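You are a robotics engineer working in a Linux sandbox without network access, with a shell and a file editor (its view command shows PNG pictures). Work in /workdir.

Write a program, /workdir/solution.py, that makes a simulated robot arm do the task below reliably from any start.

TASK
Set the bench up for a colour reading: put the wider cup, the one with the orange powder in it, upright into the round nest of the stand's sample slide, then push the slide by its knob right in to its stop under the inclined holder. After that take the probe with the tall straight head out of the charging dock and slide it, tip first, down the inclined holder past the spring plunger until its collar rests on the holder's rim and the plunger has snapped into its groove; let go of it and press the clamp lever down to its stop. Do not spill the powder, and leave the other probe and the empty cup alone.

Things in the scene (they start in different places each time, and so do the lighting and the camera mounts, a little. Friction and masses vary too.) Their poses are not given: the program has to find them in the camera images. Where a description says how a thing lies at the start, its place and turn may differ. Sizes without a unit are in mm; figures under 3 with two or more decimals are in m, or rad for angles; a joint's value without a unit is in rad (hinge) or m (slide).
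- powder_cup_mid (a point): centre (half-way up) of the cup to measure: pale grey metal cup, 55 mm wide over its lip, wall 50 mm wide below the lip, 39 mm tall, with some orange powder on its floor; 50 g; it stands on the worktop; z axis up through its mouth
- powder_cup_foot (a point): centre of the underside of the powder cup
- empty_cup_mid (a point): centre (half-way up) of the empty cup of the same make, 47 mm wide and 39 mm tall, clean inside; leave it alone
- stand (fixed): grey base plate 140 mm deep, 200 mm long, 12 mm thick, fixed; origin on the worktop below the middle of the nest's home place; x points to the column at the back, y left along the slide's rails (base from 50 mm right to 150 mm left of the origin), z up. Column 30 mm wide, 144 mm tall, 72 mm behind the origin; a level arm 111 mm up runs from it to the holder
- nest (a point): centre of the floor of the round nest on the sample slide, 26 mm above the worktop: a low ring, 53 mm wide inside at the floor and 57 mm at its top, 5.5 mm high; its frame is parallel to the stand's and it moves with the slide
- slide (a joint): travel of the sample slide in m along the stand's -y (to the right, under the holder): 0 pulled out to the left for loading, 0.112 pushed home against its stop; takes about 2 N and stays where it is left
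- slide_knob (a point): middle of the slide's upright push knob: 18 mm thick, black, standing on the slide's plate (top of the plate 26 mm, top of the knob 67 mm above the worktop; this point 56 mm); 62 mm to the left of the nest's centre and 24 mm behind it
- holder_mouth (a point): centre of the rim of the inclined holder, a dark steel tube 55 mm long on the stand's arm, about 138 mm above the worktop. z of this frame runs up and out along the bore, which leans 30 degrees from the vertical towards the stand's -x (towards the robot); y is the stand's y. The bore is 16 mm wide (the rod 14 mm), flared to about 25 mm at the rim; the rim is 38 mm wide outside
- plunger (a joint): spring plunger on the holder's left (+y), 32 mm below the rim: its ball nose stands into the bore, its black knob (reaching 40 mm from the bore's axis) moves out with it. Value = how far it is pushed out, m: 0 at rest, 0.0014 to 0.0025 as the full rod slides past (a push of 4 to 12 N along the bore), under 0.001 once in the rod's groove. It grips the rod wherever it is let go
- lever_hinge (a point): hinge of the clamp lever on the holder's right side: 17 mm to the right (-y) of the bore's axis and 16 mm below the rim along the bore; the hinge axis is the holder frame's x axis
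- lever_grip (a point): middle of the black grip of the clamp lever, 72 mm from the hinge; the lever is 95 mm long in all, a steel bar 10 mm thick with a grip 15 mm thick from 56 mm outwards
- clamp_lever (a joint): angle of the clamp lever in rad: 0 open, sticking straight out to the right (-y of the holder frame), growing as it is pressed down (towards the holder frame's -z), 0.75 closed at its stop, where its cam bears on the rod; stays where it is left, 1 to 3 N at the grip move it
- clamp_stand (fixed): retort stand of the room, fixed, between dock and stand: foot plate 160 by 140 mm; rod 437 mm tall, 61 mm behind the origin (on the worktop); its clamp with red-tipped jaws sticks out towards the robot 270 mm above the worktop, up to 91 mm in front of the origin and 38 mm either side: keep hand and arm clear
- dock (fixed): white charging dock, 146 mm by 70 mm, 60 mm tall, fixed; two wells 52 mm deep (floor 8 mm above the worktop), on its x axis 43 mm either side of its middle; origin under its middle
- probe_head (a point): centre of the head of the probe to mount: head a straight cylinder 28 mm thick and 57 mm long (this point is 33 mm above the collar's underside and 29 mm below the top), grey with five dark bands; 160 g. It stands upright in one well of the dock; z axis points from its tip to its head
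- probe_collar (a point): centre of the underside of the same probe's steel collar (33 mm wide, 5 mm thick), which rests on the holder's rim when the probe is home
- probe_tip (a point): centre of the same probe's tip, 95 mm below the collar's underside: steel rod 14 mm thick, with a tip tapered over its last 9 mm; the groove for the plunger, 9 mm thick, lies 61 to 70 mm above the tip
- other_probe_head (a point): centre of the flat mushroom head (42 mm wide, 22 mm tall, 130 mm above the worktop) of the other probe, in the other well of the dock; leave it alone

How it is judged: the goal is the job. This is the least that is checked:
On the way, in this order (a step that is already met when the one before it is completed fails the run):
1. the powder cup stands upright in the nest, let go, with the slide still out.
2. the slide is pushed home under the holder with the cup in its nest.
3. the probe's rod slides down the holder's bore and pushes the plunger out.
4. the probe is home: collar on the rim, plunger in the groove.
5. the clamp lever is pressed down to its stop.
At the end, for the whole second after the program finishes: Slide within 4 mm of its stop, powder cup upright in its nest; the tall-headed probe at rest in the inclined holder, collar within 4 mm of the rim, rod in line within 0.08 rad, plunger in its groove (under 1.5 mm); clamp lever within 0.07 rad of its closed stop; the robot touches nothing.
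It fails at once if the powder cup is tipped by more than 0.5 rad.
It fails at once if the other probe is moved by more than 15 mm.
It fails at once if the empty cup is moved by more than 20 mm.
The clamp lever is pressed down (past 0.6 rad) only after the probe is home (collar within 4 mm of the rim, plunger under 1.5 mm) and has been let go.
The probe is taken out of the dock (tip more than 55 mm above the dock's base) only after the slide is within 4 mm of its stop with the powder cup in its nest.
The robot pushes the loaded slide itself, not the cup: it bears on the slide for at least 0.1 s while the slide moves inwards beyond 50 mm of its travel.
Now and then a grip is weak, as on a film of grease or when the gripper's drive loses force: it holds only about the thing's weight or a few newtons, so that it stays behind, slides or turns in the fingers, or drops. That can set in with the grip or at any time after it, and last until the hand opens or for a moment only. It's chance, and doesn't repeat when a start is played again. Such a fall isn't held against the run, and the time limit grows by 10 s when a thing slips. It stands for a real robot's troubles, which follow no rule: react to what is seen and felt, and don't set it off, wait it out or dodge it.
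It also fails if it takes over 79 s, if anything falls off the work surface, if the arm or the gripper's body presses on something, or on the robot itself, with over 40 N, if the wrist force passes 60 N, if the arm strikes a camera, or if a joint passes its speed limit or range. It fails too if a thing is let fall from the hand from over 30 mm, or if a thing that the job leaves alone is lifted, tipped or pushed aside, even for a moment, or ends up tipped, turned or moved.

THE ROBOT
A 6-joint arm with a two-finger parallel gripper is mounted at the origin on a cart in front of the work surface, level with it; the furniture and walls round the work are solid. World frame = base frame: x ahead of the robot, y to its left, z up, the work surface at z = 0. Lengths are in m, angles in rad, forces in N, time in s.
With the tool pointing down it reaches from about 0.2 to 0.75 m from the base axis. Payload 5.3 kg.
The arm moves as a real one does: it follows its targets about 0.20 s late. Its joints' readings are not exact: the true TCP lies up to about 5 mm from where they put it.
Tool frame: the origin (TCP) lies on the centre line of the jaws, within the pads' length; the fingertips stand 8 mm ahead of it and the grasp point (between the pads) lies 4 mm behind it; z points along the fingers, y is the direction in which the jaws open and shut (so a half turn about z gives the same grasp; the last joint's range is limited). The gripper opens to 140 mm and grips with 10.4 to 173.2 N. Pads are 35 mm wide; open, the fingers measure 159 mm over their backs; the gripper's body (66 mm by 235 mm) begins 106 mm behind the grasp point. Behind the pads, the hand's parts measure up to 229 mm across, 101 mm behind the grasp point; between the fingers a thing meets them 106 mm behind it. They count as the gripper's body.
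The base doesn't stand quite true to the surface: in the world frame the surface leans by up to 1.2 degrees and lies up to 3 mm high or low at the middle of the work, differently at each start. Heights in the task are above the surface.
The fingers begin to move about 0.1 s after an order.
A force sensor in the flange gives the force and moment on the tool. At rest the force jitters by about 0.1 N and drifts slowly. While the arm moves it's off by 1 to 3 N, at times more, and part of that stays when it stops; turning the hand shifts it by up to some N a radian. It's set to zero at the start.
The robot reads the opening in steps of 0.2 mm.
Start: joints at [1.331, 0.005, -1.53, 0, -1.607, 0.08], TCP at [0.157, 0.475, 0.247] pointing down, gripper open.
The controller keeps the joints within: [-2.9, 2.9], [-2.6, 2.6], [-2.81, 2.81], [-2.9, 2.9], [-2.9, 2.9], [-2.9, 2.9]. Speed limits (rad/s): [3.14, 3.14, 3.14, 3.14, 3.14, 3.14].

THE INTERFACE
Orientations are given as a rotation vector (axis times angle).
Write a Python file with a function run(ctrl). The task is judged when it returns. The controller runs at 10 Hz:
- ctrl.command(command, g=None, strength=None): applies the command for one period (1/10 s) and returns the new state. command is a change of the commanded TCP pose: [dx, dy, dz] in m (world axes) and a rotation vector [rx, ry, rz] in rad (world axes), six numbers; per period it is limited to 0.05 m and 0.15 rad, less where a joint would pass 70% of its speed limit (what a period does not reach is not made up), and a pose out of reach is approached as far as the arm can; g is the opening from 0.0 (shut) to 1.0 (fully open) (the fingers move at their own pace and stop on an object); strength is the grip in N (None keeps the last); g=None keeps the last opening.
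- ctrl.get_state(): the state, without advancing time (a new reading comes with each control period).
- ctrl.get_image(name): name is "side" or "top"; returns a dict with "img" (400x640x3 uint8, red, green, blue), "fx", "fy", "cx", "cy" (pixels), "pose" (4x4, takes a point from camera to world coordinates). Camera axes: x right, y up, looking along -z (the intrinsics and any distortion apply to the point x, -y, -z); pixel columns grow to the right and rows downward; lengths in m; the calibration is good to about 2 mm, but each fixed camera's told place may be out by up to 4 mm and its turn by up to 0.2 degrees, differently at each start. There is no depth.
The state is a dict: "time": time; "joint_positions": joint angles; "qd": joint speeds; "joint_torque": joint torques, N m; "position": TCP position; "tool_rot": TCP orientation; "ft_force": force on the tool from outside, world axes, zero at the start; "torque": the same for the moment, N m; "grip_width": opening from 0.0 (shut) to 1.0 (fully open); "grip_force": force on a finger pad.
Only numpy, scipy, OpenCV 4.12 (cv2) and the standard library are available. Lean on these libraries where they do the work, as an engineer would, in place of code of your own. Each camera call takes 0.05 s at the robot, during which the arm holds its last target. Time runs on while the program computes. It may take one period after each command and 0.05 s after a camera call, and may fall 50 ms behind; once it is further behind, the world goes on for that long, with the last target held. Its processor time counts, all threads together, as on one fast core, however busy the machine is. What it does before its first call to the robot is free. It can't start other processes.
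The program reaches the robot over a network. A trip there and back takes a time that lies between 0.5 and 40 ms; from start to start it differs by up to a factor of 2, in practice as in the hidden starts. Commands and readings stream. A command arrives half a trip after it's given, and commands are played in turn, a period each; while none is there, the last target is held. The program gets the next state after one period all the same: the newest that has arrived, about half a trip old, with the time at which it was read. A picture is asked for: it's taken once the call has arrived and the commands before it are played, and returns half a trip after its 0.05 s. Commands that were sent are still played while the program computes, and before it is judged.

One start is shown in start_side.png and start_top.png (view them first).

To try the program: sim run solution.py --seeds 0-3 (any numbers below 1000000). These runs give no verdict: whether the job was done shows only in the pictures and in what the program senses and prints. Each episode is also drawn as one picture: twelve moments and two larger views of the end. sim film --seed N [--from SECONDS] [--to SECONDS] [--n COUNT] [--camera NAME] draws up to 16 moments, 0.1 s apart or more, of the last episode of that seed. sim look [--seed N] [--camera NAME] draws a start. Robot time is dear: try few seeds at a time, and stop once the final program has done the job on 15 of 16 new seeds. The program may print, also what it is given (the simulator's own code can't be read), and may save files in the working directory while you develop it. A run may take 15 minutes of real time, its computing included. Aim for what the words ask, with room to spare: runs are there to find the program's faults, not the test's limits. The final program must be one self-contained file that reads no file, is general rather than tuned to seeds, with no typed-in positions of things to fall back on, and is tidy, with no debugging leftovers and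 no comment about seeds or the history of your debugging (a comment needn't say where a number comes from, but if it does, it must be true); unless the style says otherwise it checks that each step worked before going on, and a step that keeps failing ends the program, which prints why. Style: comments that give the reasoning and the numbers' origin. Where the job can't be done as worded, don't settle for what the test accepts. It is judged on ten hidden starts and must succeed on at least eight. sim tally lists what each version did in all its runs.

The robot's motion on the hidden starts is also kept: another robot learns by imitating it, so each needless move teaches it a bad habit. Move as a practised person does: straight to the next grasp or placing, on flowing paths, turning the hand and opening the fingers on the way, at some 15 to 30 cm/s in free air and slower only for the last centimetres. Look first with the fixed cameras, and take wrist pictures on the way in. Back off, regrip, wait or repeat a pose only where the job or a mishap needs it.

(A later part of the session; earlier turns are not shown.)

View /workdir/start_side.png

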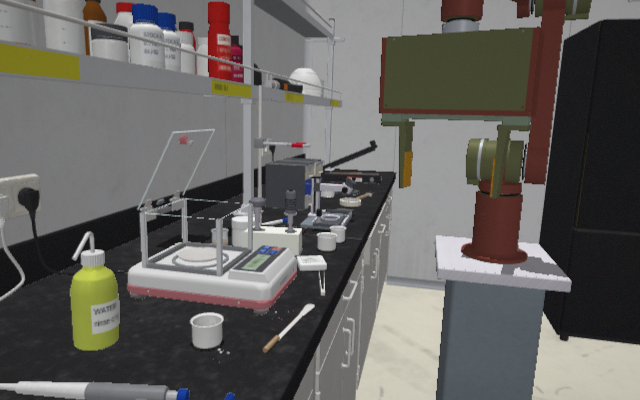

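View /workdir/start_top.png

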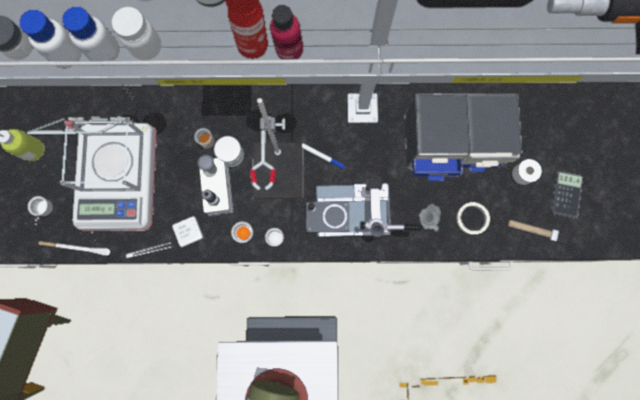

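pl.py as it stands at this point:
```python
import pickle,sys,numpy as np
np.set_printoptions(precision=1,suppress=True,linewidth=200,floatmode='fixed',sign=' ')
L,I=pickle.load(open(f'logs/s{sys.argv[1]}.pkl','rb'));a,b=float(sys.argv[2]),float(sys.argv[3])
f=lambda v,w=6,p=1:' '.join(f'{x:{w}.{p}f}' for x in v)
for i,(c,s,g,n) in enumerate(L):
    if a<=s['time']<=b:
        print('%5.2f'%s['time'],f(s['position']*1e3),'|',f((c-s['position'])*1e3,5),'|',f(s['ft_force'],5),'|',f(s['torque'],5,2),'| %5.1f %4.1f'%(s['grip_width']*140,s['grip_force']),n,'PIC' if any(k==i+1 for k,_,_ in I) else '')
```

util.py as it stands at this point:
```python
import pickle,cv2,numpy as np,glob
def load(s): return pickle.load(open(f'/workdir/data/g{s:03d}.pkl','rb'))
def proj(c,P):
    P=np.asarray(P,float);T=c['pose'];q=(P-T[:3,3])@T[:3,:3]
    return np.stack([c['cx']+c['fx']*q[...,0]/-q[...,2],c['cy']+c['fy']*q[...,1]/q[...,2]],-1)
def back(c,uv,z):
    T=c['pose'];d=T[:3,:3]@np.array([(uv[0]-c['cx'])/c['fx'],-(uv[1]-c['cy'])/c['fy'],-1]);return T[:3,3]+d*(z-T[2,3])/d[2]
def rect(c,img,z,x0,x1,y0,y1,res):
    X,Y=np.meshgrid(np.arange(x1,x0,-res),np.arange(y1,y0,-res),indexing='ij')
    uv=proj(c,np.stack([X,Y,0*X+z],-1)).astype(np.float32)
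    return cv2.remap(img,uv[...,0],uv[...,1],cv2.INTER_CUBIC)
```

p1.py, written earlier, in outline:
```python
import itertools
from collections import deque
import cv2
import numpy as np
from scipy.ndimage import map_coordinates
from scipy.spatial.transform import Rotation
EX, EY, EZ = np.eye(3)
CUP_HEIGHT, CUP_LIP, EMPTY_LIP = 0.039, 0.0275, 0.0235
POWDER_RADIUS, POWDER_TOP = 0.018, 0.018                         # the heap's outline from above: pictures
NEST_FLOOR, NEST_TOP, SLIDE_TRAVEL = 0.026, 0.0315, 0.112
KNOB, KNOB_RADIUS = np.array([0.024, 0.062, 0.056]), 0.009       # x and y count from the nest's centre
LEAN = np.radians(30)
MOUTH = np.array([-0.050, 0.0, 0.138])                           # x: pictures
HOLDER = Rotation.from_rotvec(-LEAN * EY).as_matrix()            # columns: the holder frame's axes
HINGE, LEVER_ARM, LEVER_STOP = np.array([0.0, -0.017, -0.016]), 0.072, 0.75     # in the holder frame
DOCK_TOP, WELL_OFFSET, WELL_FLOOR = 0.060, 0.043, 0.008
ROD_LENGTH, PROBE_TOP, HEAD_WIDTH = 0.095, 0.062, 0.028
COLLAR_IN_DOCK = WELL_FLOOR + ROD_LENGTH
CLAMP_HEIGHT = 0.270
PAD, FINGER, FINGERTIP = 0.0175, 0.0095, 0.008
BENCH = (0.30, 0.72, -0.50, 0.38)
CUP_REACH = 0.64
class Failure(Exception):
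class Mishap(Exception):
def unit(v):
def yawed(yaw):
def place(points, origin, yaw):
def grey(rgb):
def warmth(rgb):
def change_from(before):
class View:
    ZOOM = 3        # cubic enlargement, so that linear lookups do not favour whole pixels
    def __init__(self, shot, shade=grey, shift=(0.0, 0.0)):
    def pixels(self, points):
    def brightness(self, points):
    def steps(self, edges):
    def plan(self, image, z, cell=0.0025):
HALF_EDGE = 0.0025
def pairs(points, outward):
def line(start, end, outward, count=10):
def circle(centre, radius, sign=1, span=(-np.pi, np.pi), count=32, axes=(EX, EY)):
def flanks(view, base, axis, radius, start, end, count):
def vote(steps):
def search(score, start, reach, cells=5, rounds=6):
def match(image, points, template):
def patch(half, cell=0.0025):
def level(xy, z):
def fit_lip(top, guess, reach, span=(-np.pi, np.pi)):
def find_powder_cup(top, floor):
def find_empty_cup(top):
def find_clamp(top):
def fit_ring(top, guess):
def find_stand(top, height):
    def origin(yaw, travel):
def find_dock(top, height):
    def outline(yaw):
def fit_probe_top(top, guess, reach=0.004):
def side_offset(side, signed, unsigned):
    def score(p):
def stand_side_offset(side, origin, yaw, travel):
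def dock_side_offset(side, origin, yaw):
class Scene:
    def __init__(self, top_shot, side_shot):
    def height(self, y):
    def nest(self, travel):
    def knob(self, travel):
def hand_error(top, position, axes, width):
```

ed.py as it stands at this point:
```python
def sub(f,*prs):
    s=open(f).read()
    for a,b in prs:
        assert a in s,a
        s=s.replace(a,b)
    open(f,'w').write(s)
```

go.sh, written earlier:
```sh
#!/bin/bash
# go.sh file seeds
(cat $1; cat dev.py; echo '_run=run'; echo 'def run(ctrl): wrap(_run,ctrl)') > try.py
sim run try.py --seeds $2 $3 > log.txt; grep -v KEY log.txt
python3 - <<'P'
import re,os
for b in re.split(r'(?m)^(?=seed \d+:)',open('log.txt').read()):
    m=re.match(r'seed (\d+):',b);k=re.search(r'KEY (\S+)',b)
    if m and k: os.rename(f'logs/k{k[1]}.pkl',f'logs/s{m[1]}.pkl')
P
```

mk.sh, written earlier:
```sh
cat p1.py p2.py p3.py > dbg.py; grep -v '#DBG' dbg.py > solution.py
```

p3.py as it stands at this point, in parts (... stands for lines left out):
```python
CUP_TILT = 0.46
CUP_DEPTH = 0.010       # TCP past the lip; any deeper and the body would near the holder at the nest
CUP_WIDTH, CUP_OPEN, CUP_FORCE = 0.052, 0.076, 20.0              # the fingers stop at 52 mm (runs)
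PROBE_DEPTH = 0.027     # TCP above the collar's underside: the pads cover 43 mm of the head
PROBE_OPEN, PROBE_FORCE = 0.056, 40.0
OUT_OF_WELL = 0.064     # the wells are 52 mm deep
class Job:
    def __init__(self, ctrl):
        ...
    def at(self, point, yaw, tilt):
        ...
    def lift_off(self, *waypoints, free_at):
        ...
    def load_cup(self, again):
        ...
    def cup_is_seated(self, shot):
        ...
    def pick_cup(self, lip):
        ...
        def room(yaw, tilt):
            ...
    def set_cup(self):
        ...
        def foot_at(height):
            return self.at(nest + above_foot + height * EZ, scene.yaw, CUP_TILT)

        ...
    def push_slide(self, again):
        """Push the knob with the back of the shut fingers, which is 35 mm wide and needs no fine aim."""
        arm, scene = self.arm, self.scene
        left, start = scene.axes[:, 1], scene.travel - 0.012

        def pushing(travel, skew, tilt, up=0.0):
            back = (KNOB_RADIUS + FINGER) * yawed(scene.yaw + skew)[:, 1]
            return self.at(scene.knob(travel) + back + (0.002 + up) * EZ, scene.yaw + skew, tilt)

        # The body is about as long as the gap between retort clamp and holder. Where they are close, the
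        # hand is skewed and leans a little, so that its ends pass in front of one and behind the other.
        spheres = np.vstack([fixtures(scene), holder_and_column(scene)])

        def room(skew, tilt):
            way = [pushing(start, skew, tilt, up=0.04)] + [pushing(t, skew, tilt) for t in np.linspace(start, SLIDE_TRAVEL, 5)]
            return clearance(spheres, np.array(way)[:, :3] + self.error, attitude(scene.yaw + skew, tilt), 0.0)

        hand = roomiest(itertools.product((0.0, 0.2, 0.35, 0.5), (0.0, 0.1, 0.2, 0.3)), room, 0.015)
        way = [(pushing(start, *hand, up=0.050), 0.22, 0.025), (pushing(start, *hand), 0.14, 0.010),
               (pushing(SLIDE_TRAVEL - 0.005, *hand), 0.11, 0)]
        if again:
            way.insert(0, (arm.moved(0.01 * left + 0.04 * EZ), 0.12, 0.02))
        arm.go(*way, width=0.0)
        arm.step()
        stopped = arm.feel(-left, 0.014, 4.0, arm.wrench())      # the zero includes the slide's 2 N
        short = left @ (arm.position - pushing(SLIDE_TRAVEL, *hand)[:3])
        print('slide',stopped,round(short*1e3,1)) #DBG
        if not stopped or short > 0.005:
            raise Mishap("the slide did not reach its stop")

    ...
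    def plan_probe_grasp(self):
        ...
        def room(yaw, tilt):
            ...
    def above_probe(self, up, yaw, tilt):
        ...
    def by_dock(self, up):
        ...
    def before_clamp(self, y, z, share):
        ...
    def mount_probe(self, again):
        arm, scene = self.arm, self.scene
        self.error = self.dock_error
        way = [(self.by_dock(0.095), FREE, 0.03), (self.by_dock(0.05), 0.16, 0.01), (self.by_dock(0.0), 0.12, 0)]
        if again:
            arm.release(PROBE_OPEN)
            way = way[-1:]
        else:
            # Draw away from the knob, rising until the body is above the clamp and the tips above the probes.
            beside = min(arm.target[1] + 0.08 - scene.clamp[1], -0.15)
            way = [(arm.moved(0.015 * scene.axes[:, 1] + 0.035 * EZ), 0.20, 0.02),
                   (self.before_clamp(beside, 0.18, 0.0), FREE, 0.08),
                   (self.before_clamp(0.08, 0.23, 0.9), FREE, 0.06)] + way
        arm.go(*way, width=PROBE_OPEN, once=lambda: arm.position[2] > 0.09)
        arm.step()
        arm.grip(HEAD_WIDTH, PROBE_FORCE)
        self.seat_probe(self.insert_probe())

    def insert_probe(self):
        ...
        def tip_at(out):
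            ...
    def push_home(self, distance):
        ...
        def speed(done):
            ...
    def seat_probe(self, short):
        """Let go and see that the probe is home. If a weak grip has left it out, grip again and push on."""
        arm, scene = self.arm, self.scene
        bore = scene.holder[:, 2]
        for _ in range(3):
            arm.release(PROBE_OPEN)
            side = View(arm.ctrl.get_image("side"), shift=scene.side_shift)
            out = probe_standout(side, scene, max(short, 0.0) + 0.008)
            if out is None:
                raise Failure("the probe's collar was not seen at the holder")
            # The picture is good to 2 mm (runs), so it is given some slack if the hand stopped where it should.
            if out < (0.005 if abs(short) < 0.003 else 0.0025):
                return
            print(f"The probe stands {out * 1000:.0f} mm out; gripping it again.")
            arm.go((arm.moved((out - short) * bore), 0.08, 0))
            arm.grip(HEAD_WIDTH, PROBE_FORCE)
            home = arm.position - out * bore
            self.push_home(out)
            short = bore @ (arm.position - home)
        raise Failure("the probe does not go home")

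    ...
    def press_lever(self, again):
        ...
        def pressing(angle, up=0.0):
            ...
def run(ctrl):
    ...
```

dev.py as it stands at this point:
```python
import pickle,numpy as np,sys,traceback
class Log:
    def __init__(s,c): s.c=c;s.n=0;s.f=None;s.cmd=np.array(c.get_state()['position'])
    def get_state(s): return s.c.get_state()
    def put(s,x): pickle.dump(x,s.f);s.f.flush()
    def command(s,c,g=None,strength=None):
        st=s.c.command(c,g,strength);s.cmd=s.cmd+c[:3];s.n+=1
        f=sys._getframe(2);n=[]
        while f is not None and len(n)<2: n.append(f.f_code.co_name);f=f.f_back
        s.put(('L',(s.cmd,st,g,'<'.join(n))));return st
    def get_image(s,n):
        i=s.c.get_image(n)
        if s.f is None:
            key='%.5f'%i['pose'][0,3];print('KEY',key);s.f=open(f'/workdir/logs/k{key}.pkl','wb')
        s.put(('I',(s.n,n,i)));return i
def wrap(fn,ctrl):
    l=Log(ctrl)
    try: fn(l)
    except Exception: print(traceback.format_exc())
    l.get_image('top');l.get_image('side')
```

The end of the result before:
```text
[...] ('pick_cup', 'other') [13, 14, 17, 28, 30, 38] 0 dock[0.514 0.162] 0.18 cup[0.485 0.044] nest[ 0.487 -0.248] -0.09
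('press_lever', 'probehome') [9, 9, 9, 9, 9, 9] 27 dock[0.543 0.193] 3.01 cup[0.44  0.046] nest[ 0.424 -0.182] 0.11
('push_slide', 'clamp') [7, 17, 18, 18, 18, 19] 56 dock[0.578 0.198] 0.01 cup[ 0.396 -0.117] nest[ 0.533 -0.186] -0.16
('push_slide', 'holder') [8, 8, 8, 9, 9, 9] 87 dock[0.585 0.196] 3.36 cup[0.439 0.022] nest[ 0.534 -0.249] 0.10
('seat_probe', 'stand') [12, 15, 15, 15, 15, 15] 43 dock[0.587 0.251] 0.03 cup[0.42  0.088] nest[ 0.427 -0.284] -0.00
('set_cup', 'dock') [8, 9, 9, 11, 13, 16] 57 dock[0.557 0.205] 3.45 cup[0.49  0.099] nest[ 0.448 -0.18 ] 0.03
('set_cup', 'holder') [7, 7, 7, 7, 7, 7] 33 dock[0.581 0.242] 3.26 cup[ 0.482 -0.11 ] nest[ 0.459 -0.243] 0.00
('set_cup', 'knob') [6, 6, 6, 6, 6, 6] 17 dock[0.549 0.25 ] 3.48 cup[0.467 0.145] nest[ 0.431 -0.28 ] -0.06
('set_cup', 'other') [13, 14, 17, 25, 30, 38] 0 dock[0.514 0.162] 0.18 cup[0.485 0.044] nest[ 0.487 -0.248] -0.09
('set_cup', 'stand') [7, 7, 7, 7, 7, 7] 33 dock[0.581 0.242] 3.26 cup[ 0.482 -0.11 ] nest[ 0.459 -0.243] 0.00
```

```bash
cd /workdir; cat > weak.py <<'E'
import pickle,sys,numpy as np
for sd in sys.argv[1:]:
    L,I=pickle.load(open(f'logs/s{sd}.pkl','rb'))
    w=[(round(s['time'],1),round(s['grip_force'])) for c,s,g,n in L if g is None and ('lift_off' in n or 'push_home' in n or 'insert' in n or 'set_cup' in n) and 'release' not in n and ((.14<s['grip_width']<.21 and s['grip_force']<35) or (.3<s['grip_width']<.385 and s['grip_force']<17))]
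    if w: print(sd,'weak force',w[0],w[len(w)//2],w[-1])
E
./go.sh dbg.py 2-9; python3 weak.py 2 3 4 5 6 7 8 9
```

```text
seed 2: ran (32.14 s, 0.21 s of it while the program computed)
  peaks (forces smoothed over 0.04 s; joint_speed as a share of its limit): {'wrist_N': 31.45, 'joint_speed': 0.37}
  printed:
    room [0.8  0.45] 0.0187
    room [0.   0.46] 0.0219
    hand [1.4 5.6] 5.4
    hand [3.4 0.3] 7.5
    powder [-2.6  0.4] 10.7
    landed True [ 0.0019 -0.0005 -0.0007]
    powder [2.3 0. ] 11.2
    room [0.5 0.2] 0.0195
    slide True 3.2
    probe -0.438 [ 1.1 -3.8 31.7] 6.6
    insert [ 0.4  3.7 -1.2]
    standout -1.4 5.5
    lever True -1.0
seed 3: ran (30.32 s, 0.2 s of it while the program computed)
  peaks (forces smoothed over 0.04 s; joint_speed as a share of its limit): {'wrist_N': 24.35, 'joint_speed': 0.34}
  printed:
    room [0.6 0. ] 0.0177
    room [0.5  0.46] 0.0103
    hand [ 1.7 -3.6] 6.6
    hand [ 0.9 -4.6] 7.6
    powder [1.  0.1] 11.7
    landed True [ 0.0011 -0.0007 -0.0003]
    powder [ 0.2 -0.3] 11.2
    room [0.35 0.  ] 0.0159
    slide True -0.0
    probe -0.001 [ 4.3  5.8 25. ] 5.5
    insert [-0.2 -1.   1.1]
    standout -0.6 5.5
    lever True -1.0
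seed 4: ran (29.6 s, 0.18 s of it while the program computed)
  peaks (forces smoothed over 0.04 s; joint_speed as a share of its limit): {'wrist_N': 25.02, 'joint_speed': 0.37}
  printed:
    room [-0.4  0. ] 0.0223
    room [0.   0.46] 0.0265
    hand [-2.3  2. ] 7.2
    hand [-5.6  0.4] 7.2
    powder [ 1.  -0.4] 11.8
    landed True [ 0.002  -0.0005  0.0006]
    powder [ 2.4 -0.6] 11.5
    room [0.5 0.3] 0.0152
    slide True 2.0
    probe 0.009 [-3.4  1.7 26.2] 5.9
    insert [ 1.1 -0.7  0.9]
    standout 0.9 5.5
    lever True 6.0
seed 5: ran (31.87 s, 0.32 s of it while the program computed)
  peaks (forces smoothed over 0.04 s; joint_speed as a share of its limit): {'wrist_N': 28.37, 'joint_speed': 0.35}
  printed:
    room [0.8 0.3] 0.0176
    room [0.   0.46] 0.0136
    hand [0.  1.7] 7.3
    hand [-1.7 -0.6] 7.1
    powder [ 0.1 -0.3] 11.8
    landed True [ 0.0013 -0.0003 -0.0015]
    powder [ 1.9 -0.2] 11.7
    room [0.5 0. ] 0.0189
    slide True 3.1
    probe -0.295 [-0.8  0.5 28.3] 5.1
    insert [-1.2  0.7 -1. ]
    standout -0.7 6.6
    lever True 0.1
seed 6: ran (29.77 s, 0.05 s of it while the program computed)
  peaks (forces smoothed over 0.04 s; joint_speed as a share of its limit): {'wrist_N': 28.34, 'joint_speed': 0.37}
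  printed:
    room [0.2 0. ] 0.0164
    room [0.   0.46] 0.0487
    hand [-1.9  1.1] 6.0
    hand [-0.4 -3.1] 6.1
    powder [-1.4  0.3] 11.5
    landed True [ 0.0012 -0.0002 -0.0004]
    powder [ 2.  -0.3] 11.2
    room [0. 0.] 0.0156
    slide True -0.3
    probe -0.006 [-5.3  2.8 28.2] 5.4
    insert [0.9 0.6 3.3]
    standout 1.2 6.1
    lever True 4.6
seed 7: ran (30.14 s, 0.09 s of it while the program computed)
  peaks (forces smoothed over 0.04 s; joint_speed as a share of its limit): {'wrist_N': 22.32, 'joint_speed': 0.4}
  printed:
    room [-0.3  0. ] 0.024
    room [0.   0.46] 0.014
    hand [0.6 1.5] 7.1
    hand [ 0.3 -1.2] 7.5
    powder [-0.3  0.6] 11.9
    landed True [ 0.0014 -0.0004 -0.0013]
    powder [2.1 0.2] 11.8
    room [0. 0.] 0.0176
    slide True 0.1
    probe -0.021 [ 1.4  2.9 29.7] 5.6
    insert [-1.4  0.3 -1.9]
    standout -0.6 4.6
    lever True 3.1
seed 8: ran (31.11 s, 0.2 s of it while the program computed)
  peaks (forces smoothed over 0.04 s; joint_speed as a share of its limit): {'wrist_N': 23.27, 'joint_speed': 0.39}
  printed:
    room [0.3 0. ] 0.0174
    room [0.   0.46] 0.0366
    hand [-2.3  2.1] 7.1
    hand [-2.4 -2.7] 7.2
    powder [-2.5  0.4] 11.9
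    landed True [ 0.0015 -0.0004  0.0002]
    powder [2.4 0. ] 11.5
    room [0. 0.] 0.0181
    slide True -1.7
    probe -0.026 [-2.6 -0.9 28.8] 5.5
    insert [0.3 0.6 0.8]
    standout 1.2 6.3
    lever True -0.1
seed 9: ran (33.64 s, 0.22 s of it while the program computed)
  peaks (forces smoothed over 0.04 s; joint_speed as a share of its limit): {'wrist_N': 26.86, 'joint_speed': 0.49}
  printed:
    room [-0.6  0. ] 0.022
    room [0.   0.46] 0.0123
    hand [6.  2.3] 7.2
    load_cup: the grip was weak.
    powder [12.8 10.2] 1.2
    room [0.   0.46] 0.0125
    hand [6.  2.9] 7.0
    hand [4.3 0.4] 7.6
    powder [-0.5 -0.1] 11.9
    landed True [ 0.0017 -0.0003  0.0014]
    powder [ 3.1 -0.6] 11.7
    room [0.2 0.1] 0.0196
    slide True -0.2
    probe -0.027 [ 4.7  0.9 34. ] 5.7
    insert [-1.5 -0.   0.8]
    standout 0.7 5.6
    lever True 2.3
seed 2 drawn, picture: /workdir/pics/film_41_2.png
seed 3 drawn, picture: /workdir/pics/film_41_3.png
seed 4 drawn, picture: /workdir/pics/film_41_4.png
seed 5 drawn, picture: /workdir/pics/film_41_5.png
seed 6 drawn, picture: /workdir/pics/film_41_6.png
seed 7 drawn, picture: /workdir/pics/film_41_7.png
seed 8 drawn, picture: /workdir/pics/film_41_8.png
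seed 9 drawn, picture: /workdir/pics/film_41_9.png
8 run
9 weak force (5.0, 5) (26.8, 11) (27.2, 11)
```

```bash
cd /workdir; python3 pl.py 4 27 29.2 | cut -c1-125; echo; python3 pl.py 2 11.3 13.2 | cut -c1-125; echo; python3 pl.py 9 25.5 29 | cut -c1-125;echo; python3 pl.py 2 16 18 | cut -c1-125; python3 - <<'E' 2>/dev/null
from util import *
from p1 import *
ims=[]
for sd in range(2,10):
    L,I=pickle.load(open(f'logs/s{sd}.pkl','rb'));sc=Scene(I[0][2],I[1][2])
    for j,sh in((-1,sc.side_shift),(-2,(0,0))):
        v=View(I[j][2],shift=sh);u=v.pixels(sc.mouth-.03*EZ).astype(int)-30;z=8
        im=cv2.resize((255*(v.rgb[u[1]:u[1]+60,u[0]:u[0]+60,::-1]/255)**.6).astype(np.uint8),None,fx=z,fy=z,interpolation=cv2.INTER_CUBIC)
        for a,col in((0,(0,0,255)),(.75,(0,255,0))):
            for r in(.056,.095):
                q=(v.pixels(sc.mouth+sc.holder@(HINGE+r*np.array([0,-np.cos(a),-np.sin(a)])))-u+.5)*z;cv2.circle(im,tuple(q.astype(int)),3,col,-1)
        q=(v.pixels(sc.knob(.112))-u+.5)*z;cv2.circle(im,tuple(q.astype(int)),3,(0,255,255),-1)
        ims.append(im)
cv2.imwrite('pics/a.png',np.vstack([np.hstack(ims[i:i+4]) for i in range(0,len(ims),4)]))
E
```

View /workdir/pics/a.png

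```text
27.02  486.9 -406.1  104.3 |   1.3   0.7  -2.8 |   1.5   5.1   2.1 |  0.24 -0.29 -0.05 |   0.4  0.9 feel<press_lever 
27.12  487.6 -405.6  103.3 |   1.3   0.8  -2.5 |   1.1   5.5   2.4 |  0.27 -0.22 -0.05 |   0.4  0.8 feel<press_lever 
27.22  488.1 -405.1  102.3 |   1.2   0.9  -2.5 |   1.4   5.6   2.6 |  0.28 -0.16 -0.05 |   0.4  0.8 feel<press_lever 
27.32  488.6 -404.7  101.7 |   1.3   1.2  -2.7 |  -1.2   4.4   6.9 |  0.13  0.46 -0.04 |   0.4  3.0 feel<press_lever 
27.42  488.7 -404.7  101.4 |   1.8   1.7  -3.3 |  -2.8   5.0  10.8 |  0.26  0.86 -0.01 |   0.4  4.5 feel<press_lever 
27.52  488.8 -404.6  101.2 |  -0.6  -1.0   0.6 |  -4.7   4.9  14.6 |  0.26  1.32 -0.02 |   0.4  6.2 feel<press_lever 
27.62  488.7 -404.6  101.2 |  -0.6  -1.0   0.6 |  -4.2   5.1  14.3 |  0.33  1.26 -0.01 |   0.4  6.1 feel<press_lever 
27.72  488.7 -404.6  101.2 |  -1.3  -1.9   3.8 |  -4.0   5.4  14.6 |  0.33  1.27 -0.01 |   0.4  6.1 go<press_lever 
27.82  488.7 -404.6  101.2 |  -3.6  -4.4  13.5 |  -4.3   5.0  14.8 |  0.34  1.26 -0.01 |   0.4  6.1 go<press_lever 
27.92  488.4 -404.8  102.1 |  -6.3  -7.9  26.4 |   1.4   4.5   1.8 |  0.00 -0.19 -0.05 |   0.4  1.1 go<press_lever 
28.02  485.4 -405.7  107.3 |  -5.6  -9.5  30.8 |   0.7   5.7  -1.2 |  0.23 -0.02 -0.04 |   0.4  0.0 go<press_lever 
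28.12  482.6 -409.0  117.5 |  -3.5  -7.0  23.8 |   0.6   5.6  -0.7 |  0.16 -0.02 -0.05 |   0.4  0.0 go<press_lever PIC

11.31  518.1 -147.9   55.4 |  -0.3 -24.7   1.4 |  -2.5   1.5   1.5 |  0.51  0.43  0.11 |   0.4  1.2 go<push_slide 
11.41  517.2 -158.7   54.7 |  -0.9 -24.4   1.9 |  -7.4   2.2   1.9 |  0.70  1.94  0.20 |   0.4  2.7 go<push_slide 
11.51  516.8 -170.0   54.4 |  -1.8 -23.7   2.1 |  -7.8   2.6   0.5 |  0.69  2.02  0.21 |   0.4  2.7 go<push_slide 
11.61  515.7 -180.7   54.3 |  -2.1 -23.4   2.1 |  -6.8   2.7  -0.1 |  0.62  1.75  0.19 |   0.4  2.4 go<push_slide 
11.71  514.3 -191.3   54.1 |  -2.1 -23.3   2.1 |  -6.1   2.4   0.2 |  0.62  1.67  0.18 |   0.4  2.3 go<push_slide 
11.81  513.0 -201.8   54.0 |  -1.9 -21.9   2.2 |  -5.6   1.6   0.2 |  0.59  1.61  0.18 |   0.4  2.2 go<push_slide 
11.91  511.7 -211.9   53.9 |  -1.1 -15.1   2.2 |  -5.3   1.7  -0.5 |  0.50  1.54  0.16 |   0.4  2.0 go<push_slide 
12.01  510.9 -219.8   54.2 |  -0.2  -7.2   1.9 |  -3.8   0.3  -1.8 |  0.33  1.13  0.10 |   0.4  1.4 push_slide<run 
12.11  510.8 -224.1   55.1 |  -0.4  -4.0   0.9 |  -3.3   0.8  -2.3 |  0.27  0.99  0.09 |   0.4  1.2 feel<push_slide 
12.21  510.9 -226.3   55.9 |  -0.6  -3.1   0.2 |  -2.6   0.7  -2.2 |  0.29  0.93  0.08 |   0.4  1.1 feel<push_slide 
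12.31  510.9 -227.7   56.3 |  -0.7  -2.9  -0.3 |  -2.5   0.9  -2.0 |  0.31  0.87  0.08 |   0.4  1.0 feel<push_slide 
12.41  510.8 -228.7   56.5 |  -0.8  -3.0  -0.4 |  -1.9   3.9  -2.4 |  1.07  0.62  0.23 |   0.4  2.3 feel<push_slide 
12.51  510.8 -228.8   56.4 |  -0.9  -4.1  -0.4 |  -1.2   6.8  -1.0 |  1.87  0.46  0.38 |   0.4  3.6 feel<push_slide 
12.61  510.8 -228.9   56.4 |  -0.2   1.1  -0.3 |  -1.5   9.3  -0.0 |  2.59  0.42  0.52 |   0.4  4.9 feel<push_slide 
12.71  510.8 -228.8   56.4 |  -0.3   1.1  -0.3 |  -1.7   8.5   0.3 |  2.31  0.52  0.47 |   0.4  4.5 feel<push_slide 
12.81  510.8 -228.8   56.4 |  -0.1   2.4   2.8 |  -1.8   8.6   0.3 |  2.32  0.50  0.48 |   0.4  4.5 go<mount_probe 
12.91  510.8 -228.7   56.4 |   0.4   6.3  12.3 |  -2.0   3.1  -0.6 |  0.97  0.75  0.20 |   0.4  2.4 go<mount_probe 
13.01  510.0 -226.5   57.6 |   1.0  10.8  26.5 |  -1.6  -1.8  -2.5 | -0.27  0.51 -0.04 |   0.4  0.0 go<mount_probe 
13.11  510.1 -221.8   66.1 |  -3.7  13.7  32.2 |  -0.7  -1.9  -1.5 | -0.20  0.44 -0.02 |   0.4  0.0 go<mount_probe 

25.54  405.2 -281.8  203.3 |   4.7   0.2 -11.2 |  -6.5  -3.1  -0.4 | -0.17  2.14 -0.00 |  27.0 39.8 feel<push_home 
25.64  407.3 -281.6  199.1 |   4.9   0.1 -11.3 | -11.2  -1.0   7.0 |  0.33  2.40  0.32 |  27.0 39.7 feel<push_home 
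25.74  409.5 -281.5  194.5 |   5.0   0.2 -11.2 |  -7.6  -2.7   1.3 |  0.05  2.22  0.13 |  27.0 39.8 feel<push_home 
25.84  411.7 -281.5  189.8 |   4.6   0.3 -10.1 |  -7.7  -2.8   0.6 |  0.00  2.05  0.11 |  27.0 39.8 feel<push_home 
25.94  413.7 -281.5  185.6 |   3.9   0.4  -8.5 |  -6.6  -2.9   1.5 |  0.02  1.81  0.10 |  27.0 39.8 feel<push_home 
26.04  415.5 -281.5  181.9 |   3.3   0.4  -6.9 |  -6.1  -2.7   2.3 |  0.01  1.62  0.09 |  27.0 39.8 feel<push_home 
26.14  416.9 -281.5  178.9 |   2.7   0.5  -5.5 |  -5.5  -2.8   2.3 |  0.00  1.46  0.09 |  27.0 39.8 feel<push_home 
26.24  418.1 -281.5  176.5 |   2.3   0.5  -4.4 |  -5.4  -2.7   2.8 | -0.00  1.36  0.08 |  27.0 39.8 feel<push_home 
26.34  419.0 -281.5  174.8 |   2.0   0.5  -3.7 |  -4.4  -2.6   4.0 |  0.07  1.06  0.12 |  27.0 39.8 feel<push_home 
26.44  419.8 -281.5  173.4 |   1.8   0.6  -3.2 |  -3.5  -2.3   4.4 |  0.11  0.85  0.14 |  27.0 39.8 feel<push_home 
26.54  420.5 -281.5  172.2 |   1.7   0.6  -2.7 |  -4.2  -2.8   4.2 | -0.02  0.84  0.06 |  27.0 39.8 feel<push_home 
26.64  421.3 -281.4  171.2 |   1.4   0.5  -2.3 |  -4.5  -3.5   3.4 | -0.33  1.03 -0.11 |  27.0 39.8 feel<push_home 
26.74  421.9 -281.4  170.3 |   1.2   0.5  -2.0 |  -3.2  -5.7   0.6 | -0.89  0.94 -0.46 |  27.2 29.9 feel<push_home 
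26.84  422.3 -281.2  169.4 |   1.3   0.1  -1.6 |  -3.4  -4.9   0.4 | -0.73  1.14 -0.35 |  27.5 11.4 feel<push_home 
26.94  422.8 -281.0  168.6 |   1.3  -0.4  -1.4 |  -3.8  -5.1  -0.1 | -0.73  1.25 -0.34 |  27.5 11.2 feel<push_home 
27.04  423.2 -281.0  168.0 |   1.2  -0.6  -1.4 |  -3.9  -4.9  -0.5 | -0.71  1.38 -0.34 |  27.5 11.2 feel<push_home 
27.14  423.8 -281.0  167.5 |   1.0  -0.7  -1.5 |  -3.6  -4.7  -0.6 | -0.66  1.34 -0.30 |  27.5 11.2 feel<push_home 
27.24  424.2 -281.2  167.0 |   0.9  -0.7  -1.6 |  -4.5  -4.4   0.1 | -0.63  1.40 -0.28 |  27.5 11.2 feel<push_home 
27.34  424.7 -281.5  166.6 |   0.8  -0.5  -1.8 |  -7.0  -4.6   3.7 | -0.53  1.42 -0.23 |  27.0 40.0 feel<push_home 
27.44  424.9 -281.7  166.5 |   1.0  -0.5  -2.3 | -13.6  -3.1  15.3 | -0.03  1.47  0.08 |  27.0 39.9 feel<push_home 
27.54  425.0 -281.9  166.5 |  -0.8  -0.3   0.8 | -18.5  -2.0  22.7 |  0.40  1.53  0.32 |  27.0 39.9 feel<push_home 
27.64  425.0 -282.0  166.5 |  -0.9  -0.3   0.8 | -18.7  -1.9  22.9 |  0.41  1.52  0.33 |  27.0 39.9 feel<push_home 
27.74  425.0 -281.9  166.5 |  -0.9  -0.3   0.8 | -18.3  -2.0  22.7 |  0.40  1.54  0.33 |  27.0 39.9 release<seat_probe 
27.84  425.2 -281.7  166.4 |  -1.0  -0.5   0.9 |  -2.6  -4.0   3.4 | -0.19  0.95 -0.03 |  35.2  0.0 release<seat_probe 
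27.94  425.3 -281.5  166.4 |  -1.2  -0.7   0.9 |  -3.5  -3.3   0.4 | -0.07  1.20  0.05 |  52.9  0.0 release<seat_probe PIC
28.13  425.3 -281.5  166.3 |  -2.9  -0.8   3.9 |  -4.0  -2.7  -0.3 | -0.02  1.27  0.10 |  56.0  0.0 go<press_lever 
28.23  424.7 -280.5  166.1 |  -7.4  -2.0  12.9 |  -2.7  -2.3  -0.2 |  0.02  1.14  0.12 |  56.0  0.0 go<press_lever 
28.33  421.8 -278.9  166.4 | -12.5  -4.0  26.7 |  -2.6  -2.1  -2.7 | -0.01  1.32  0.11 |  56.0  0.0 go<press_lever 
28.43  417.7 -279.3  174.8 | -15.3  -4.1  30.2 |  -2.8  -2.2  -1.4 | -0.06  1.26  0.08 |  56.0  0.0 go<press_lever 
28.53  412.6 -280.6  187.8 | -13.7  -9.3  23.9 |  -3.7  -3.3  -1.4 | -0.05  1.26  0.07 |  56.0  0.0 go<press_lever 
28.63  407.5 -283.0  199.9 |  -8.2 -17.5  12.2 |  -3.7  -1.6  -0.0 |  0.03  1.23  0.11 |  56.0  0.0 go<press_lever 
28.73  403.3 -289.4  209.9 |  -3.2 -26.7   2.3 |  -3.8  -1.6   0.3 |  0.04  1.20  0.13 |  56.0  0.0 go<press_lever 
28.83  400.7 -300.5  214.8 |   0.6 -32.9  -2.7 |  -5.0  -1.6  -0.1 |  0.04  1.21  0.10 |  56.0  0.0 go<press_lever 
28.93  399.7 -314.4  216.8 |   5.5 -33.9  -6.3 |  -5.3  -2.9  -0.4 |  0.02  1.12  0.08 |  56.0  0.0 go<press_lever 

16.01  627.2  240.0  195.1 |   1.0   3.5 -36.3 |   0.4  -1.1   1.5 | -0.61  0.56 -0.04 |  56.0  0.0 go<mount_probe 
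16.11  629.1  242.5  180.2 |  -0.9   1.0 -33.3 |  -1.5  -0.8   0.0 | -0.71  0.70 -0.03 |  56.0  0.0 go<mount_probe 
16.21  629.1  243.3  165.4 |  -0.9   0.2 -28.5 |  -0.2  -1.2  -0.5 | -0.73  0.74 -0.01 |  56.0  0.0 go<mount_probe 
16.31  628.9  243.6  152.4 |  -0.6  -0.1 -19.0 |  -0.5  -0.5   0.5 | -0.75  0.73 -0.01 |  56.0  0.0 go<mount_probe 
16.41  628.4  243.6  142.7 |  -0.2  -0.2  -9.2 |  -0.4  -1.2  -0.8 | -0.77  0.76 -0.00 |  56.0  0.0 mount_probe<run 
16.51  628.3  243.6  137.4 |  -0.1  -0.2  -4.0 |  -0.5  -1.4  -0.2 | -0.75  0.75 -0.00 |  56.0  0.0 grip<mount_probe 
16.61  628.4  243.7  135.4 |  -0.2  -0.2  -2.0 |  -1.0  -0.7  -0.1 | -0.75  0.72 -0.03 |  45.9  0.0 grip<mount_probe 
16.71  628.0  244.7  134.8 |   0.2  -1.3  -1.4 |  -5.0   2.8   4.9 |  0.86  1.72  0.63 |  27.7 39.5 grip<mount_probe 
16.81  627.9  245.1  134.9 |   0.3  -1.6  -1.4 |  -3.7   0.6   4.5 |  0.36  1.45  0.43 |  27.7 39.4 grip<mount_probe 
16.91  628.1  245.1  134.9 |   0.1  -1.7   2.1 |  -4.6   1.3   5.7 |  0.61  1.64  0.55 |  27.7 39.4 go<lift_off 
17.01  628.1  245.1  134.9 |   0.1  -1.7  12.5 |  -5.2   1.5   5.3 |  0.61  1.68  0.55 |  27.7 39.4 go<lift_off 
17.11  627.9  245.1  134.9 |   0.3  -1.6  27.3 |  -2.5   1.4   1.2 |  0.23  1.43  0.39 |  27.7 39.3 go<lift_off 
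17.21  626.0  244.9  138.9 |   2.2  -1.4  38.2 |   0.0  -0.7  -5.8 | -1.13  0.44 -0.16 |  27.5 39.1 go<lift_off 
17.31  626.5  244.5  152.3 |   1.6  -1.1  39.8 |  -0.5  -0.5  -2.7 | -0.80  0.82 -0.01 |  27.5 39.2 go<lift_off 
17.41  627.5  244.4  169.4 |  -2.9  -4.7  38.7 |  -0.5  -0.1  -2.6 | -0.85  0.81 -0.03 |  27.5 39.2 go<lift_off 
17.51  626.9  244.1  186.8 |  -8.6 -10.9  40.2 |   0.2  -1.0  -3.0 | -0.84  0.79 -0.03 |  27.5 39.2 go<lift_off 
17.61  623.4  242.4  204.2 | -11.8 -16.0  42.5 |   0.3  -0.5  -1.6 | -0.80  0.83 -0.00 |  27.5 39.2 go<lift_off 
17.71  618.4  237.7  222.4 | -13.6 -18.3  44.1 |  -0.3  -1.7  -3.2 | -0.83  0.85 -0.00 |  27.5 39.2 go<lift_off 
17.81  612.5  231.6  241.6 | -18.3 -22.2  43.2 |   0.2  -0.2  -2.3 | -0.83  0.82  0.00 |  27.5 39.2 go<lift_off 
17.91  605.1  224.2  260.9 | -26.4 -28.1  34.7 |  -0.3  -1.0  -1.1 | -0.78  0.76 -0.01 |  27.5 39.2 go<lift_off
```

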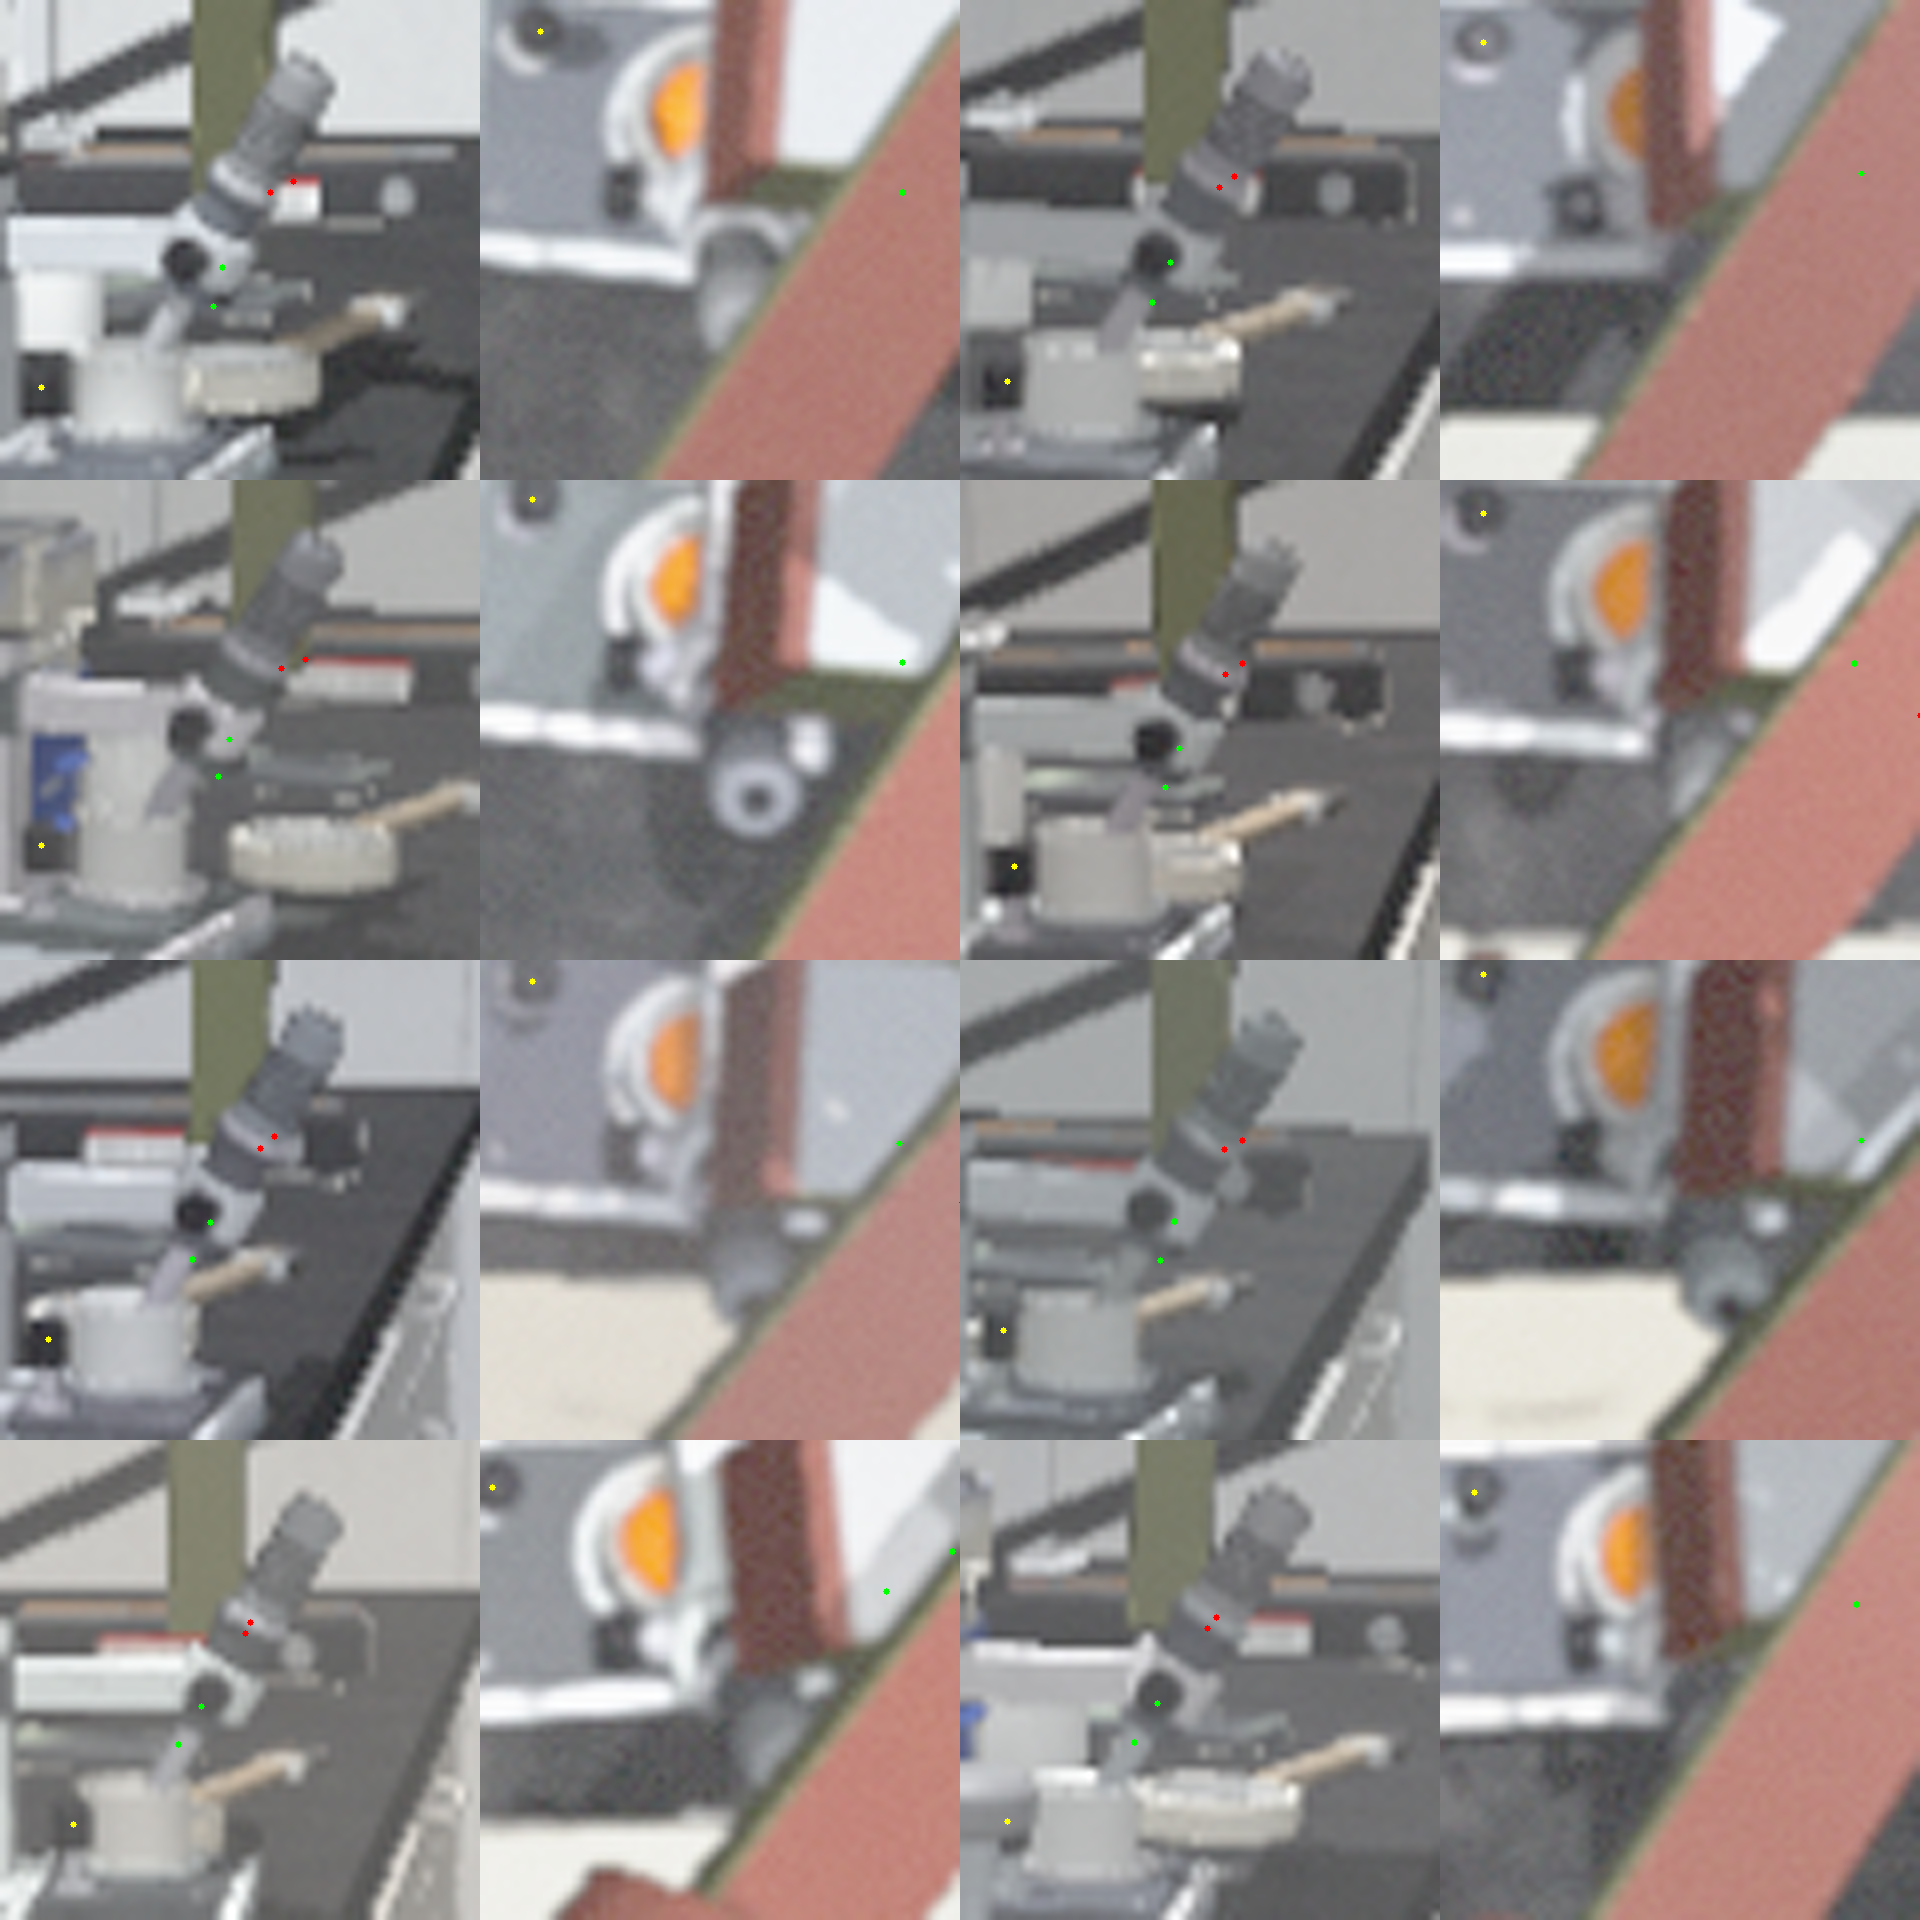

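```bash
cd /workdir; python3 - <<'E'
from ed import sub
sub('p3.py',('''            return self.at(nest + above_foot + height * EZ, scene.yaw, CUP_TILT)
''','''            # Aimed 1 mm short, since touching down bends the leaning hand 1.5 mm forwards (runs).
            return self.at(nest + above_foot + height * EZ - 0.001 * EX, scene.yaw, CUP_TILT)
'''),('pushing(SLIDE_TRAVEL - 0.005, *hand)','pushing(SLIDE_TRAVEL - 0.007, *hand)'),('arm.feel(-left, 0.014, 4.0','arm.feel(-left, 0.016, 4.0'),('short > 0.005:','short > 0.007:'),
('''            arm.release(PROBE_OPEN)
            way = way[-1:]
''','''            arm.release(PROBE_OPEN)
            if np.linalg.norm((arm.position - self.head)[:2]) > 0.06:
                raise Failure("the probe has been dropped")
            way = way[-1:] if arm.target[2] < self.head[2] + 0.06 else way[-2:]
'''))
sub('kinsim.py',('.014:.005','.016:.007'))
sub('dev.py',("    l.get_image('top');l.get_image('side')","""    l.get_image('top');l.get_image('side')
    if SHOW:
        for i in range(8): ctrl.command(np.array([0,0,.015,0,0,0]))
        for i in range(8): ctrl.command(np.array([-.012,0,0,0,-.07,0]))
        for i in range(3): ctrl.command(np.zeros(6))
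        l.get_image('top')
SHOW=True"""))
E
sh mk.sh; ./go.sh dbg.py 10-21 | grep -v -e room -e picture -e printed; python3 weak.py $(seq 10 21)
```

```text
seed 10: ran (32.21 s, 0.11 s of it while the program computed)
  peaks (forces smoothed over 0.04 s; joint_speed as a share of its limit): {'wrist_N': 22.47, 'joint_speed': 0.38}
    hand [1.2 2.8] 6.3
    hand [0.2 0.8] 6.7
    powder [-1.3  0.3] 11.1
    landed True [ 0.0013 -0.0002 -0.0015]
    powder [ 0.9 -0.3] 11.1
    slide True 1.7
    probe -0.007 [-1.3  1.3 28.9] 5.8
    insert [-1.6 -0.3 -1.4]
    standout 0.2 4.5
    lever True 3.6
seed 11: ran (32.74 s, 0.28 s of it while the program computed)
  peaks (forces smoothed over 0.04 s; joint_speed as a share of its limit): {'wrist_N': 23.02, 'joint_speed': 0.37}
    hand [-5.  -0.5] 6.0
    hand [-6.8 -1.7] 7.0
    powder [-0.3  1.1] 9.8
    landed True [ 0.0011 -0.0014 -0.0006]
    powder [ 1.  -1.7] 9.5
    slide True -2.0
    probe -0.026 [-0.7  3.  27.8] 6.7
    insert [-0.1 -0.6 -0.6]
    standout 0.5 4.6
    lever True 0.1
seed 12: ran (32.44 s, 0.16 s of it while the program computed)
  peaks (forces smoothed over 0.04 s; joint_speed as a share of its limit): {'wrist_N': 20.18, 'joint_speed': 0.4}
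    hand [0.4 2.2] 6.5
    hand [-1.3  0. ] 6.9
    powder [-1.3  0.5] 11.7
    landed True [ 0.0015 -0.0006  0.0014]
    powder [ 0.8 -0.4] 11.7
    slide True -2.7
    probe 0.005 [-4.4 -1.9 30.9] 4.9
    insert [-1.1 -0.8 -1.2]
    standout 0.1 6.6
    lever True 2.5
seed 13: ran (35.44 s, 0.14 s of it while the program computed)
  peaks (forces smoothed over 0.04 s; joint_speed as a share of its limit): {'wrist_N': 22.5, 'joint_speed': 0.33}
    hand [2.  1.7] 6.6
    load_cup: the grip was weak.
    powder [10.9 -8.6] 0.9
    hand [1.7 1.5] 6.7
    hand [ 1.7 -0.2] 6.4
    powder [-1.3 -0.2] 11.3
    landed True [ 0.0014 -0.0002 -0.0015]
    powder [ 1.  -0.4] 10.9
    slide True 2.3
    probe 0.02 [-0.4  2.8 25.7] 6.1
    insert [ 0.8 -1.   2.3]
    standout -0.7 6.4
    lever True 2.5
seed 14: ran (32.49 s, 0.16 s of it while the program computed)
  peaks (forces smoothed over 0.04 s; joint_speed as a share of its limit): {'wrist_N': 19.9, 'joint_speed': 0.43}
    hand [-1.7  6.3] 5.9
    hand [-1.5  1.9] 6.8
    powder [-0.1  0.8] 9.0
    landed True [ 0.0016 -0.0007  0.0028]
    powder [ 1.7 -0.7] 10.3
    slide True -1.0
    probe -0.005 [-0.2 -1.1 29.3] 5.3
    insert [-1.6 -1.1  0.5]
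    standout -0.3 5.3
    lever True 3.3
seed 15: ran (33.05 s, 0.08 s of it while the program computed)
  peaks (forces smoothed over 0.04 s; joint_speed as a share of its limit): {'wrist_N': 38.3, 'joint_speed': 0.39}
    hand [-1.5  3.4] 6.7
    hand [-0.6  2.3] 6.8
    powder [-1.5 -0.7] 11.3
    landed True [ 0.002  -0.0005 -0.0005]
    powder [1.4 0. ] 11.3
    slide True 3.0
    probe -0.043 [ 5.2  1.2 26.5] 5.7
    insert [-0.   0.1 31.5]
    standout 31.7 4.6
    The probe stands 32 mm out; gripping it again.
    standout -0.2 6.3
    lever True 0.2
seed 16: ran (31.94 s, 0.22 s of it while the program computed)
  peaks (forces smoothed over 0.04 s; joint_speed as a share of its limit): {'wrist_N': 23.08, 'joint_speed': 0.42}
    hand [-0.5 -1.7] 7.1
    hand [-2.8 -5.5] 7.3
    powder [ 1.2 -0.2] 11.7
    landed True [ 0.0018 -0.0007  0.0017]
    powder [ 1.7 -0.5] 11.6
    slide True -2.0
    probe -0.026 [-1.1  9.2 30.3] 5.5
    insert [-1.8 -3.3 -1. ]
    standout 0.9 6.0
    lever True 7.4
seed 17: ran (32.83 s, 0.31 s of it while the program computed)
  peaks (forces smoothed over 0.04 s; joint_speed as a share of its limit): {'wrist_N': 23.98, 'joint_speed': 0.31}
    hand [-5.2  4. ] 6.0
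    hand [-3.7  0.5] 6.9
    powder [-2.1  0.3] 11.0
    landed True [ 0.0016 -0.0004 -0.0022]
    powder [ 1.1 -0.2] 11.0
    slide True 2.8
    probe 0.02 [-9.  -0.6 22.4] 6.0
    insert [-1.8  1.5  1.4]
    standout -0.6 6.1
    lever True 1.1
seed 18: ran (32.17 s, 0.05 s of it while the program computed)
  peaks (forces smoothed over 0.04 s; joint_speed as a share of its limit): {'wrist_N': 27.97, 'joint_speed': 0.44}
    hand [0.  5.5] 5.9
    hand [0.5 4.1] 7.3
    powder [-1.9  0. ] 11.6
    landed True [ 0.0017 -0.0007  0.0018]
    powder [ 1.9 -0.3] 11.3
    slide True 2.0
    probe -0.017 [-1.3 -1.2 30.2] 5.7
    insert [-1.4 -0.6 -1.4]
    standout -0.2 5.7
    lever True 5.0
seed 19: ran (31.07 s, 0.18 s of it while the program computed)
  peaks (forces smoothed over 0.04 s; joint_speed as a share of its limit): {'wrist_N': 23.52, 'joint_speed': 0.38}
    hand [0.4 5.8] 6.5
    hand [1.3 5.8] 7.0
    powder [-2.6  0.5] 11.3
    landed True [ 0.0016 -0.0006  0.0002]
    powder [ 0.9 -1.7] 11.1
    slide True 3.8
    probe 0.015 [-0.7 -3.4 28.7] 5.8
    insert [-0.4 -0.2 -0.4]
    standout -0.8 5.3
    lever True 1.9
seed 20: ran (32.74 s, 0.23 s of it while the program computed)
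  peaks (forces smoothed over 0.04 s; joint_speed as a share of its limit): {'wrist_N': 19.36, 'joint_speed': 0.38}
    hand [-0.2 -5.9] 6.3
    hand [-0.8 -7.1] 6.1
    powder [0.5 0.1] 8.6
    landed True [ 0.0013 -0.0014  0.0016]
    powder [-0.2  0.2] 9.4
    slide True -1.6
    probe 0.009 [ 5.   8.4 26.8] 4.4
    insert [ 1.1 -1.9  1. ]
    standout -0.2 5.7
    lever True 2.5
seed 21: ran (26.73 s, 0.28 s of it while the program computed)
  peaks (forces smoothed over 0.04 s; joint_speed as a share of its limit): {'wrist_N': 12.87, 'joint_speed': 0.62}
    hand [2.6 4.5] 6.4
    hand [2.2 3.4] 6.5
    powder [-0.7 -0.8] 11.5
    landed True [ 0.0016 -0.0004  0.0001]
    powder [1.7 0.1] 11.6
    slide True 1.9
    probe -0.186 [ 6.5  2.6 34.7] 5.9
    insert [ 1.  -0.8 32. ]
    standout 32.6 1.5
    Stopped: the probe's collar was not seen at the holder.
12 run
11 weak force (8.0, 4) (8.1, 4) (8.1, 4)
12 weak force (5.6, 16) (6.9, 16) (8.0, 16)
13 weak force (4.7, 9) (4.8, 8) (4.9, 8)
```

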